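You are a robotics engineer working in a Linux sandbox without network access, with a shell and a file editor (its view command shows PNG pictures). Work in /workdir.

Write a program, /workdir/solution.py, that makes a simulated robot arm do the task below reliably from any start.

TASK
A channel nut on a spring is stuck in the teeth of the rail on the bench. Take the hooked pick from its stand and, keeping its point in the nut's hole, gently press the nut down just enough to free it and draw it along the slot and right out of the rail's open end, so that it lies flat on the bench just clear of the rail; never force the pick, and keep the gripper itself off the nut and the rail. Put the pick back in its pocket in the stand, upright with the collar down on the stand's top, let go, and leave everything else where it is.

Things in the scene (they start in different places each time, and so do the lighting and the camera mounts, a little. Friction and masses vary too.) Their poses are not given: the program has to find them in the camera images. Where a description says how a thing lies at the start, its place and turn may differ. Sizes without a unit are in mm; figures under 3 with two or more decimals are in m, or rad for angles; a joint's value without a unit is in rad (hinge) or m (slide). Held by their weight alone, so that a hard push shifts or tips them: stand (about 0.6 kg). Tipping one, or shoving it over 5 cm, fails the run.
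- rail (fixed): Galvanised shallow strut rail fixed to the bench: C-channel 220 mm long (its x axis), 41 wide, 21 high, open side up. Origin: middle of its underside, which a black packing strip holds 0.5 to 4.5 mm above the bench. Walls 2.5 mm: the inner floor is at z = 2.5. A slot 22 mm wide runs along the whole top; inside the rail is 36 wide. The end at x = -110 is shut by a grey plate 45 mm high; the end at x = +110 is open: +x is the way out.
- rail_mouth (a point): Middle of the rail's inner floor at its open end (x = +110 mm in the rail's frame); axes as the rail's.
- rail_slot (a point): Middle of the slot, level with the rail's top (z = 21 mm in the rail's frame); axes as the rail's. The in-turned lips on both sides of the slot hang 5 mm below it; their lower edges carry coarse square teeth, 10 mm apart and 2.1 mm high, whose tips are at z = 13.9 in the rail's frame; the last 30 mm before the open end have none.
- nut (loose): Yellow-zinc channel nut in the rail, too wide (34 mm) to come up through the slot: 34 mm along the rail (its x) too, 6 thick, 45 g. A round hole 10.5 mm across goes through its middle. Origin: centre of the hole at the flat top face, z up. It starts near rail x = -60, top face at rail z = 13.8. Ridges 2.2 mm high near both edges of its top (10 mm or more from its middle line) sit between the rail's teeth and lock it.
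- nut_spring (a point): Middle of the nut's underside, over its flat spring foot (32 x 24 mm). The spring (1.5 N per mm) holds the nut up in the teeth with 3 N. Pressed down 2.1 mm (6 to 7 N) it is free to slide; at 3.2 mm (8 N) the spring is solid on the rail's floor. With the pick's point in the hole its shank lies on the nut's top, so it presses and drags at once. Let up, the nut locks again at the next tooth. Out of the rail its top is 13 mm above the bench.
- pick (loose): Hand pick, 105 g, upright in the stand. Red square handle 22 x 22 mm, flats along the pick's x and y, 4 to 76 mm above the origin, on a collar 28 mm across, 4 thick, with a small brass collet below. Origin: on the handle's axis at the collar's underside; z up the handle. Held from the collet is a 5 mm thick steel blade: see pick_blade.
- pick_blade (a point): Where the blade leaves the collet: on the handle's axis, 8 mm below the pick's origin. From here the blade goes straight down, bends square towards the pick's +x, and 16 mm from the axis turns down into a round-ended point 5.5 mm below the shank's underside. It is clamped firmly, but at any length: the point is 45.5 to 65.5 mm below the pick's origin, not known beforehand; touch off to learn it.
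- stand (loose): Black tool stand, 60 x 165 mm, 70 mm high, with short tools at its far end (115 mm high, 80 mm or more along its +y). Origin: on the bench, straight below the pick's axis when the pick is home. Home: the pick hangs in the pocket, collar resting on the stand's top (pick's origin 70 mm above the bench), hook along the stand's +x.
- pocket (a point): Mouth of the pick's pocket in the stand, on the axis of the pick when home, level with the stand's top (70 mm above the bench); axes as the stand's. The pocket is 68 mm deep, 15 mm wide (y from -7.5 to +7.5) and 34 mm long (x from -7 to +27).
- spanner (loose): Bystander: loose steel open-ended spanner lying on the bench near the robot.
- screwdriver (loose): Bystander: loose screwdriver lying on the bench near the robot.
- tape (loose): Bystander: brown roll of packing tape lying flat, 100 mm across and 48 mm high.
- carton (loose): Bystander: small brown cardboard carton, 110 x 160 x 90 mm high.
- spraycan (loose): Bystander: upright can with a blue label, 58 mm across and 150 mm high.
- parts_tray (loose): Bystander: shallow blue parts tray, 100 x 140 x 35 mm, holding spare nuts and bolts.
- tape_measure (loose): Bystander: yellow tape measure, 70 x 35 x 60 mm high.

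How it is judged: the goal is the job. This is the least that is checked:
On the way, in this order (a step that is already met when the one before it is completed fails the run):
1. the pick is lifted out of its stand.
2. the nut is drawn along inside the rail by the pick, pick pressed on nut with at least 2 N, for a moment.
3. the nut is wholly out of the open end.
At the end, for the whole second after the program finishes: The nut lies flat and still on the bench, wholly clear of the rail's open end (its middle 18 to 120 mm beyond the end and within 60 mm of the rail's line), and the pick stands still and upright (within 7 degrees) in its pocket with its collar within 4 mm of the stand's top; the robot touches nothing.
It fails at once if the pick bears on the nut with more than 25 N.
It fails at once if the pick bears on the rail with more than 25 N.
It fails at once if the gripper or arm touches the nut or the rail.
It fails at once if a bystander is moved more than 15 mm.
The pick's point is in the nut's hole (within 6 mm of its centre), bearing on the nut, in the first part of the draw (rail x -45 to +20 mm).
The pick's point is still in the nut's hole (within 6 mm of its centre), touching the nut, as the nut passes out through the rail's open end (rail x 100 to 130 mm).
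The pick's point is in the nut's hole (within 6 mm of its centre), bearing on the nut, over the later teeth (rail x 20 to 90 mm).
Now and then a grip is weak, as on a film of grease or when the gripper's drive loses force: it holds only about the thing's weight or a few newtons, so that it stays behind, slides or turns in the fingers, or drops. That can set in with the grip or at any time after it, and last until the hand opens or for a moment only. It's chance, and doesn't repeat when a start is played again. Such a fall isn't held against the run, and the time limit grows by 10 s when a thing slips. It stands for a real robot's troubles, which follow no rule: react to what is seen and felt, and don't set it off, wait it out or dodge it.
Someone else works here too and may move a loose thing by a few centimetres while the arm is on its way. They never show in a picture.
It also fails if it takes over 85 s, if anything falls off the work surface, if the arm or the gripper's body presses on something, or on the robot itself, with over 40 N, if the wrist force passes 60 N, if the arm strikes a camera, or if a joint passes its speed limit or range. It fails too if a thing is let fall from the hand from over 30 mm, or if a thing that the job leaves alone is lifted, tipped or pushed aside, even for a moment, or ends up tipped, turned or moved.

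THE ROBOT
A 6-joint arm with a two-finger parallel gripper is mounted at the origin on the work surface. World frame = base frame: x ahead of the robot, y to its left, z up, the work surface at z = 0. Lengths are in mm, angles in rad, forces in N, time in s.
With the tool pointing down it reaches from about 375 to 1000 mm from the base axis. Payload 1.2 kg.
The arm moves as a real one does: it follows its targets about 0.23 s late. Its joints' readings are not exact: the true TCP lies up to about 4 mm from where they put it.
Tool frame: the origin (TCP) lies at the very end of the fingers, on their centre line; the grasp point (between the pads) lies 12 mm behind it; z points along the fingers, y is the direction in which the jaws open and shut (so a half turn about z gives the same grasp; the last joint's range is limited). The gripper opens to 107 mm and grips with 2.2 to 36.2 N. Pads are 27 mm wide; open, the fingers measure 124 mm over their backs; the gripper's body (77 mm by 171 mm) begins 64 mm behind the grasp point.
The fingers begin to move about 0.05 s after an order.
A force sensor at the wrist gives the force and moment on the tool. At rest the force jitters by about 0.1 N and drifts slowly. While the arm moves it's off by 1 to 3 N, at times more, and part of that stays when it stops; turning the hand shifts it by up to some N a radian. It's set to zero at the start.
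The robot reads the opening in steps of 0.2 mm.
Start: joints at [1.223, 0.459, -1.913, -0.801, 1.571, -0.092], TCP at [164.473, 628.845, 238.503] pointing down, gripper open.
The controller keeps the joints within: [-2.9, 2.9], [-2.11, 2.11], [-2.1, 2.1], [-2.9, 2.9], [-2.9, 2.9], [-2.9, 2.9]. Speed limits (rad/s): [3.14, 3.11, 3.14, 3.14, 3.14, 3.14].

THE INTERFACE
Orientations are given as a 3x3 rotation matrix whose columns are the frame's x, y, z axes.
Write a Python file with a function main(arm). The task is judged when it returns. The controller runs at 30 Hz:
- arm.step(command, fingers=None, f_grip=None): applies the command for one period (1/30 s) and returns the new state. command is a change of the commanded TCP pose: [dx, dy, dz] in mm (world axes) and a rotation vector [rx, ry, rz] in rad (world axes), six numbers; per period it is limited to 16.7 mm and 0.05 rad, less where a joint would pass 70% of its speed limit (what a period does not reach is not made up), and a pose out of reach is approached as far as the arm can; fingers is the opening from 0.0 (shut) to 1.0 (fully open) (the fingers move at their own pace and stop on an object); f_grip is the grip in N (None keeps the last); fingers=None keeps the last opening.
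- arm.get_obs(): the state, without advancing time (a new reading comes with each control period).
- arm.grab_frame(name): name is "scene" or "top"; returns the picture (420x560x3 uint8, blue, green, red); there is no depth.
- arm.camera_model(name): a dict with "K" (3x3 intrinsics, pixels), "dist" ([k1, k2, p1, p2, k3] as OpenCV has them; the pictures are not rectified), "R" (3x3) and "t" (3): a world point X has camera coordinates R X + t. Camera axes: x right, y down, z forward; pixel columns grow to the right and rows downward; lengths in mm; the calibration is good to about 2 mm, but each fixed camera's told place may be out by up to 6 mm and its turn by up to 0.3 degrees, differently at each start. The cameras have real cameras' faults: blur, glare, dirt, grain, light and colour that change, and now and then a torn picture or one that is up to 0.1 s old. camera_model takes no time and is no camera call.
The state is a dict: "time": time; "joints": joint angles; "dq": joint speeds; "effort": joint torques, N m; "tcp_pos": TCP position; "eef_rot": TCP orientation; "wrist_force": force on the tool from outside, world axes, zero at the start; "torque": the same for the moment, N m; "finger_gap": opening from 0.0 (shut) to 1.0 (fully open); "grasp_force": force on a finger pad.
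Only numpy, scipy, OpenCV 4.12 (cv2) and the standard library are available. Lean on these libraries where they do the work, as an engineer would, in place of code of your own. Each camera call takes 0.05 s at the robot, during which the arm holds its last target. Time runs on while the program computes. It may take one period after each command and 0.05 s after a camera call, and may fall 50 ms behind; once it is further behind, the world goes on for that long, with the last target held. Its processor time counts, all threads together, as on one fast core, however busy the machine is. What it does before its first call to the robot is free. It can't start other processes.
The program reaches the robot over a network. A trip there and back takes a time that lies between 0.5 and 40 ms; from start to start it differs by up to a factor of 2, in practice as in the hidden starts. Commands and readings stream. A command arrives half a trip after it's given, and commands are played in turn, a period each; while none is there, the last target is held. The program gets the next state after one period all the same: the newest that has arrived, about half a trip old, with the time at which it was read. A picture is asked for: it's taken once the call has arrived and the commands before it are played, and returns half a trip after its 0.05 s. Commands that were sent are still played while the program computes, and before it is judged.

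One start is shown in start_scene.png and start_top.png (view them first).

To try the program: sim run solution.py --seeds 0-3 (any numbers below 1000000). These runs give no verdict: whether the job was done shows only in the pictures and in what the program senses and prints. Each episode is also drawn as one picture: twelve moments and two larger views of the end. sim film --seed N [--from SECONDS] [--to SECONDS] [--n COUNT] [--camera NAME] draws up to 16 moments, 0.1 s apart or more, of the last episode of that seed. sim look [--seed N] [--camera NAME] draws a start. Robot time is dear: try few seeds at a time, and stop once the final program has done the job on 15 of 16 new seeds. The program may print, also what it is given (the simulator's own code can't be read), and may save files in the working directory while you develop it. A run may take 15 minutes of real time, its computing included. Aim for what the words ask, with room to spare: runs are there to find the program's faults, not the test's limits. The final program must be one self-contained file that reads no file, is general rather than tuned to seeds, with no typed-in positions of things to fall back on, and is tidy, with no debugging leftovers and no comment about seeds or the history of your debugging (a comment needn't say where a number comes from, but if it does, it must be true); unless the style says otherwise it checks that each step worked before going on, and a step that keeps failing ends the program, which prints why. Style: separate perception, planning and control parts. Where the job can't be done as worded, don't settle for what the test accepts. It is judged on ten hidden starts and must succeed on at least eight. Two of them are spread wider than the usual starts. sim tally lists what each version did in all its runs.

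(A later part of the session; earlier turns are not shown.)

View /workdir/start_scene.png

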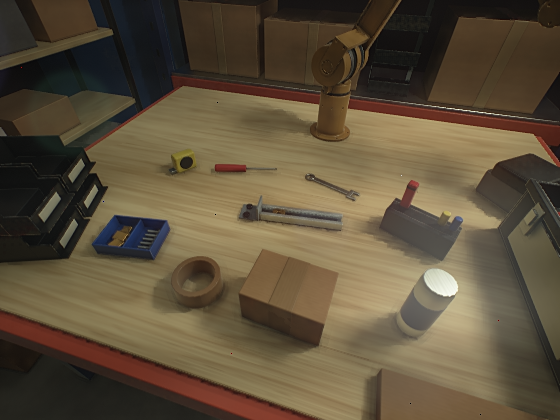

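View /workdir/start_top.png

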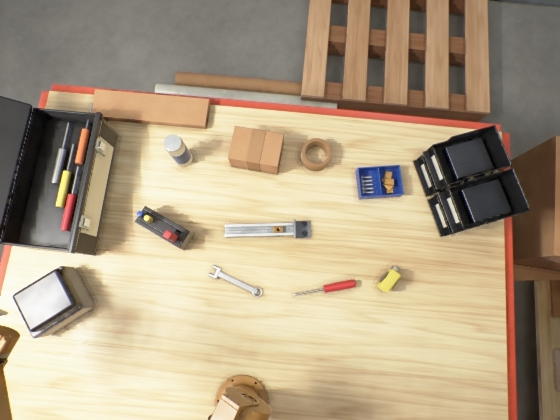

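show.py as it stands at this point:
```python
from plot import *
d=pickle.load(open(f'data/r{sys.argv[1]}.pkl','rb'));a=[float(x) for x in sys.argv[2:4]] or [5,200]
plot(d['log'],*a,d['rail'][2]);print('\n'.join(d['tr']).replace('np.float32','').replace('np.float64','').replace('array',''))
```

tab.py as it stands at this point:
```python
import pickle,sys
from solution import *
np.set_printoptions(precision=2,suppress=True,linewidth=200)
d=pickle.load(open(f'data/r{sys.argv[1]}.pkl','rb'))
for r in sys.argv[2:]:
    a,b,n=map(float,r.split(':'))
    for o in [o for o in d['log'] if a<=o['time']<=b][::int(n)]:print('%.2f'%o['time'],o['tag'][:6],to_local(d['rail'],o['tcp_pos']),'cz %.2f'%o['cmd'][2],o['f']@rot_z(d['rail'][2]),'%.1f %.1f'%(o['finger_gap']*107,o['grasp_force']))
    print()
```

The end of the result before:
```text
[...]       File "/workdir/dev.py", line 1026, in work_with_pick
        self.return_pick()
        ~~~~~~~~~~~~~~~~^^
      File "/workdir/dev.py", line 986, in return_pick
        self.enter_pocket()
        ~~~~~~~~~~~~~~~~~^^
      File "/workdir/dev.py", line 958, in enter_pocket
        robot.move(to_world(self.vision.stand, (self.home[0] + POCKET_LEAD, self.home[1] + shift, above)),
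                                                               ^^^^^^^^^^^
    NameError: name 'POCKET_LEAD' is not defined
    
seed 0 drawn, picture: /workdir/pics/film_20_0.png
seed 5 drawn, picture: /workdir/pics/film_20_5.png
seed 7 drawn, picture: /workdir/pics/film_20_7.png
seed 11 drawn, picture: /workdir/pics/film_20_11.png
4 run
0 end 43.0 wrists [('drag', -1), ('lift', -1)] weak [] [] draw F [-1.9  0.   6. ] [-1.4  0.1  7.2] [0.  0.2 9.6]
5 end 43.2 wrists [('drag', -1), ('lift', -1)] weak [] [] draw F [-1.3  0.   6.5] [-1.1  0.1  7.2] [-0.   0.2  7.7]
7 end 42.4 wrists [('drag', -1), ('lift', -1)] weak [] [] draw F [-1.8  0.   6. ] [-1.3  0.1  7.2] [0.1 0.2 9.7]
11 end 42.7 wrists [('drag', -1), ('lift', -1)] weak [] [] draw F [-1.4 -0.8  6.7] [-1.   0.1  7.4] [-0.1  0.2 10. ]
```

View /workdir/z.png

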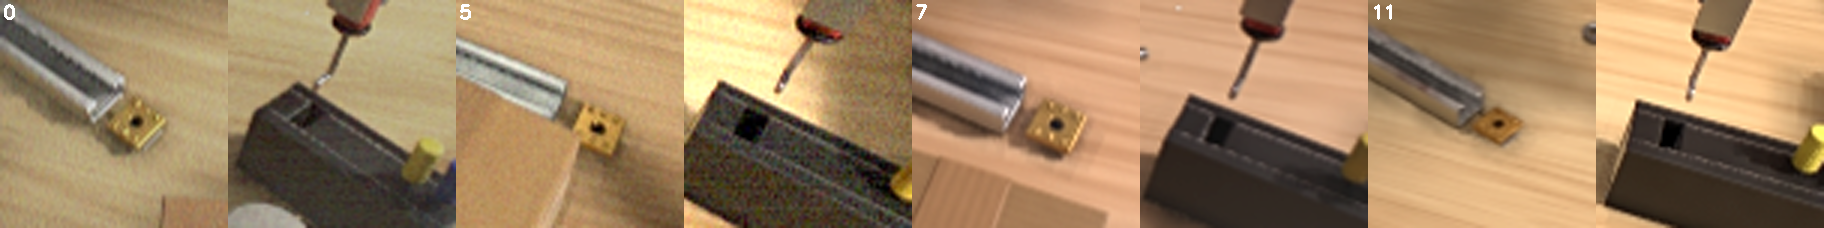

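```bash
cd /workdir; grep -q '^POCKET_LEAD' solution.py || sed -i 's/^HOLE_PLAY = .*/&\nPOCKET_LEAD = 1.5               # keeps the collet off the pocket'"'"'s near end/' solution.py
cat > lint.py <<'E'
import dis,builtins,solution,re
src=open('solution.py').read()
def walk(c):
    for i in dis.get_instructions(c):
        if i.opname=='LOAD_GLOBAL' and not hasattr(solution,i.argval) and not hasattr(builtins,i.argval):print('UNDEFINED',i.argval)
    for k in c.co_consts:
        if hasattr(k,'co_code'):walk(k)
walk(compile(src,'s','exec'))
for a in set(re.findall(r'(?:self|robot|vision)\.(\w+)',src)):
    if not re.search(rf'def {a}\b|self\.{a}\b[^(\n]* = |^    {a} =',src,re.M):print('ATTR?',a)
for a in set(re.findall(r'\b[A-Z][A-Z_]{2,}\b|(?<=def )\w+',src)):
    if len(re.findall(rf'\b{a}\b',src))<2:print('unused',a)
E
python3 lint.py; python3 show.py 7 8 41; python3 tab.py 11 35:38.6:3; python3 show.py 0 | grep -v probe;  python3 show.py 11 | grep -v probe; python3 show.py 5 8 41| grep -v probe
```

View /workdir/p.png

```text
unused INTER_AREA
unused main
unused BORDER_REPLICATE
unused INTER_LINEAR
unused ZYZ
unused CMP_EQ
0.0 retry nut_in_slot ((-61.0), (0.13407904))
0.0 retry fit_shape (([647.59, -82.64,   1.37, -59.67]), (0.7221861))
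0.0 retry nut_in_slot ((-62.0), (0.104040414))
0.0 retry fit_shape (([646.43, -78.16,   1.37, -61.41]), (0.7199584))
0.0 retry fit_shape (([508.79, 232.54,  -0.33,   0.9 ,   1.25]), (0.7726335))
0.0 retry fit_shape (([509.39, 236.38,  -0.29,   1.21,   0.13]), (0.52185225))
5.1 grip_pick fit_shape (([509.35, 236.44,  -0.3 ,   1.57,  -0.05]), (0.5204824))
7.3 grip_pick fit_shape (([509.07, 236.47,  -0.3 ]), (0.34226733))
7.3 grip_pick fit_shape (([509.6 , 236.14,  -0.29]), (0.3161744))
9.7 bear_down probe [513.74 232.68  89.74]
11.1 look_for_slide grip_height 13.970238002276245
13.4 touch_off nut_in_slot ((-61.0), (0.1232917))
13.4 look_for_slide grip_height 14.371952404836804
18.3 touch_off probe [ 641.5  -107.56   78.44]
18.4 bear_down probe [ 641.44 -107.65   78.28]
19.1 feel_slot probe [ 640.96 -107.49   79.85]
20.7 feel_slot probe [ 657.75 -110.86   80.04]
23.2 enter_hole probe [ 646.53 -123.39   79.84]
25.8 enter_hole probe [ 639.47 -158.35   84.49]
26.4 bear_down probe [ 639.52 -158.4    82.42]
37.9 bear_down probe [680.38  44.15  76.34]
39.5 draw_nut nut_in_slot ((1.0), (0.0038323542))
39.5 look_for_slide grip_height 4.0
41.9 return_pick fit_shape (([509.69, 236.36,  -0.29]), (0.4077443))
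41.9 return_pick fit_shape (([509.55, 236.4 ,  -0.29]), (0.3840717))
41.9 look_for_slide grip_height 16.00881173665843
35.02 drag [94.89 -8.24 75.44] cz 76.43 [-0.91  0.11  6.03] 21.8 36.0
35.12 drag [96.68 -8.23 75.62] cz 76.73 [-0.87  0.17  5.94] 21.8 36.0
35.22 drag [98.47 -8.32 75.85] cz 76.99 [-0.81  0.15  5.53] 21.8 36.0
35.32 drag [100.04  -8.36  76.05] cz 77.21 [-0.75  0.08  5.06] 21.8 36.0
35.42 drag [101.45  -8.38  76.24] cz 77.37 [-0.74  0.1   4.62] 21.8 36.0
35.52 drag [102.78  -8.41  76.43] cz 77.47 [-0.72  0.16  4.44] 21.8 36.0
35.62 drag [104.06  -8.47  76.74] cz 77.52 [-0.64  0.13  4.2 ] 21.8 36.0
35.72 drag [105.29  -8.55  77.01] cz 77.53 [-0.55  0.14  4.07] 21.8 36.0
35.82 drag [106.52  -8.59  77.15] cz 77.51 [-0.55  0.09  4.09] 21.8 36.0
35.92 drag [107.72  -8.61  77.25] cz 77.50 [-0.45  0.12  3.86] 21.8 36.0
36.02 drag [108.96  -8.64  77.37] cz 77.44 [-0.31  0.1   3.4 ] 21.8 36.0
36.12 drag [110.21  -8.67  77.47] cz 77.34 [-0.12  0.09  3.41] 21.8 36.0
36.22 drag [111.48  -8.72  77.54] cz 77.21 [0.14 0.12 3.3 ] 21.8 36.0
36.32 drag [112.67  -8.79  77.6 ] cz 77.06 [0.08 0.11 2.55] 21.8 36.0
36.42 drag [113.82  -8.84  77.56] cz 76.84 [0.   0.07 2.26] 21.8 36.0
36.52 drag [114.94  -8.77  77.29] cz 76.60 [-0.    0.05  2.65] 21.8 36.0
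36.62 drag [116.1   -8.69  76.93] cz 76.40 [-0.11  0.05  2.72] 21.8 36.0
36.72 drag [117.22  -8.53  76.44] cz 75.94 [0.01 0.   0.07] 21.8 36.0
36.82 drag [118.45  -8.47  76.03] cz 75.35 [-0.27 -0.02 -0.06] 21.8 36.0
36.92 drag [119.64  -8.5   75.69] cz 74.75 [-0.11  0.   -0.25] 21.8 36.0
37.02 drag [120.85  -8.54  75.22] cz 74.12 [-0.09  0.01  0.01] 21.8 36.0
37.12 drag [122.06  -8.58  74.67] cz 73.53 [-0.11 -0.03 -0.06] 21.8 36.0
37.22 drag [123.24  -8.58  74.1 ] cz 72.96 [-0.17  0.02  0.71] 21.8 36.0
37.32 drag [124.43  -8.57  73.61] cz 72.48 [-0.27  0.04  1.39] 21.8 36.0
37.42 drag [125.61  -8.57  73.14] cz 72.12 [-0.45  0.05  1.7 ] 21.8 36.0
37.52 drag [126.79  -8.59  72.74] cz 71.81 [-0.54  0.08  2.2 ] 21.8 36.0
37.62 drag [127.98  -8.61  72.37] cz 71.58 [-0.64  0.08  3.05] 21.8 36.0
37.72 draw_n [129.17  -8.61  72.05] cz 71.49 [-0.72  0.06  3.31] 21.8 36.0
37.82 draw_n [130.27  -8.61  71.8 ] cz 71.49 [-0.77  0.08  3.59] 21.8 36.0
37.92 draw_n [130.93  -8.61  71.66] cz 71.49 [-0.86  0.08  4.04] 21.8 36.0
38.02 bear_d [131.18  -8.59  71.56] cz 71.29 [-0.81  0.12  4.22] 21.8 36.0
38.12 bear_d [131.17  -8.64  71.5 ] cz 70.70 [-0.74  0.37  4.01] 21.8 36.0
38.22 bear_d [131.02  -8.71  71.28] cz 70.11 [-0.    0.79  4.23] 21.8 36.0
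38.32 bear_d [130.83  -8.82  70.83] cz 69.51 [0.66 0.56 5.16] 21.8 36.0
38.42 bear_d [130.65  -8.84  70.31] cz 70.46 [0.87 0.3  5.97] 21.8 36.0
38.52 draw_n [130.5   -8.82  70.  ] cz 71.08 [0.98 0.09 6.18] 21.8 36.0

0.0 retry nut_in_slot ((-60.0), (0.121983625))
0.0 retry fit_shape (([ 647.83, -193.33,    1.21,  -56.71]), (0.74613386))
0.0 retry nut_in_slot ((-62.0), (0.12463135))
0.0 retry fit_shape (([ 640.31, -195.85,    1.21,  -57.66]), (0.6992234))
0.0 retry fit_shape (([481.25, 240.71,  -0.59,  -0.87,   0.9 ]), (0.74061525))
0.0 retry fit_shape (([467.21, 238.95,  -0.55,  -2.68,   0.12]), (0.4995396))
5.3 grip_pick fit_shape (([467.02, 239.38,  -0.56,  -2.14,  -0.04]), (0.49298322))
7.5 grip_pick fit_shape (([467.09, 238.9 ,  -0.55]), (0.34768224))
7.5 grip_pick fit_shape (([492.86, 224.89,  -0.2 ]), (0.10182774))
11.3 look_for_slide grip_height 11.760949355343259
13.8 touch_off nut_in_slot ((-57.0), (0.117932536))
13.8 look_for_slide grip_height 15.88868631288089
40.0 draw_nut nut_in_slot ((-29.0), (0.006882796))
40.0 look_for_slide grip_height None
42.6 return_pick fit_shape (([466.69, 239.99,  -0.57]), (0.4415841))
42.6 look_for_slide grip_height 11.78534288363735
0.0 retry nut_in_slot ((-60.0), (0.08067527))
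0.0 retry fit_shape (([ 453.03, -215.82,    1.22,  -58.03]), (0.7256369))
0.0 retry nut_in_slot ((-62.0), (0.11422988))
0.0 retry fit_shape (([ 460.26, -215.54,    1.22,  -58.55]), (0.6586356))
0.0 retry fit_shape (([501.04, 248.25,  -0.1 ,   3.29,   1.9 ]), (0.4916399))
0.0 retry fit_shape (([506.1 , 244.01,  -0.06,   1.18,   0.62]), (0.6097096))
5.2 grip_pick fit_shape (([506.22, 243.75,  -0.06,   1.23,   0.88]), (0.58797026))
7.4 grip_pick fit_shape (([506.1 , 243.76,  -0.05]), (0.508075))
10.9 look_for_slide grip_height 12.41290547543903
13.2 touch_off nut_in_slot ((-59.0), (0.09520407))
13.2 look_for_slide grip_height 16.045371711229983
40.0 draw_nut nut_in_slot ((-59.0), (0.0046655536))
40.0 look_for_slide grip_height 4.0
42.3 return_pick fit_shape (([506.59, 243.76,  -0.05]), (0.5703199))
42.3 look_for_slide grip_height 12.45945968041303
0.0 retry nut_in_slot ((-57.0), (0.10783367))
0.0 retry fit_shape (([642.08, -22.84,   1.41, -57.19]), (0.78197944))
0.0 retry nut_in_slot ((-62.0), (0.19477901))
0.0 retry fit_shape (([640.38, -22.2 ,   1.43, -60.06]), (0.5393785))
0.0 retry fit_shape (([570.07, 342.26,  -0.38,   0.85,   0.94]), (0.6272457))
0.0 retry fit_shape (([569.79, 341.97,  -0.35,  -1.33,   1.42]), (0.513867))
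5.3 grip_pick fit_shape (([569.27, 341.15,  -0.34,  -1.07,   2.26]), (0.5122513))
7.7 grip_pick fit_shape (([569.38, 341.16,  -0.34]), (0.42443395))
11.2 look_for_slide grip_height 17.433924802787402
13.6 touch_off nut_in_slot ((-60.0), (0.20386127))
13.6 look_for_slide grip_height 17.685990219655352
40.3 draw_nut nut_in_slot ((43.0), (0.0064943573))
40.3 look_for_slide grip_height 6.1504141074320575
42.8 return_pick fit_shape (([569.75, 341.04,  -0.34]), (0.48505288))
42.8 look_for_slide grip_height 18.48226169892478
```

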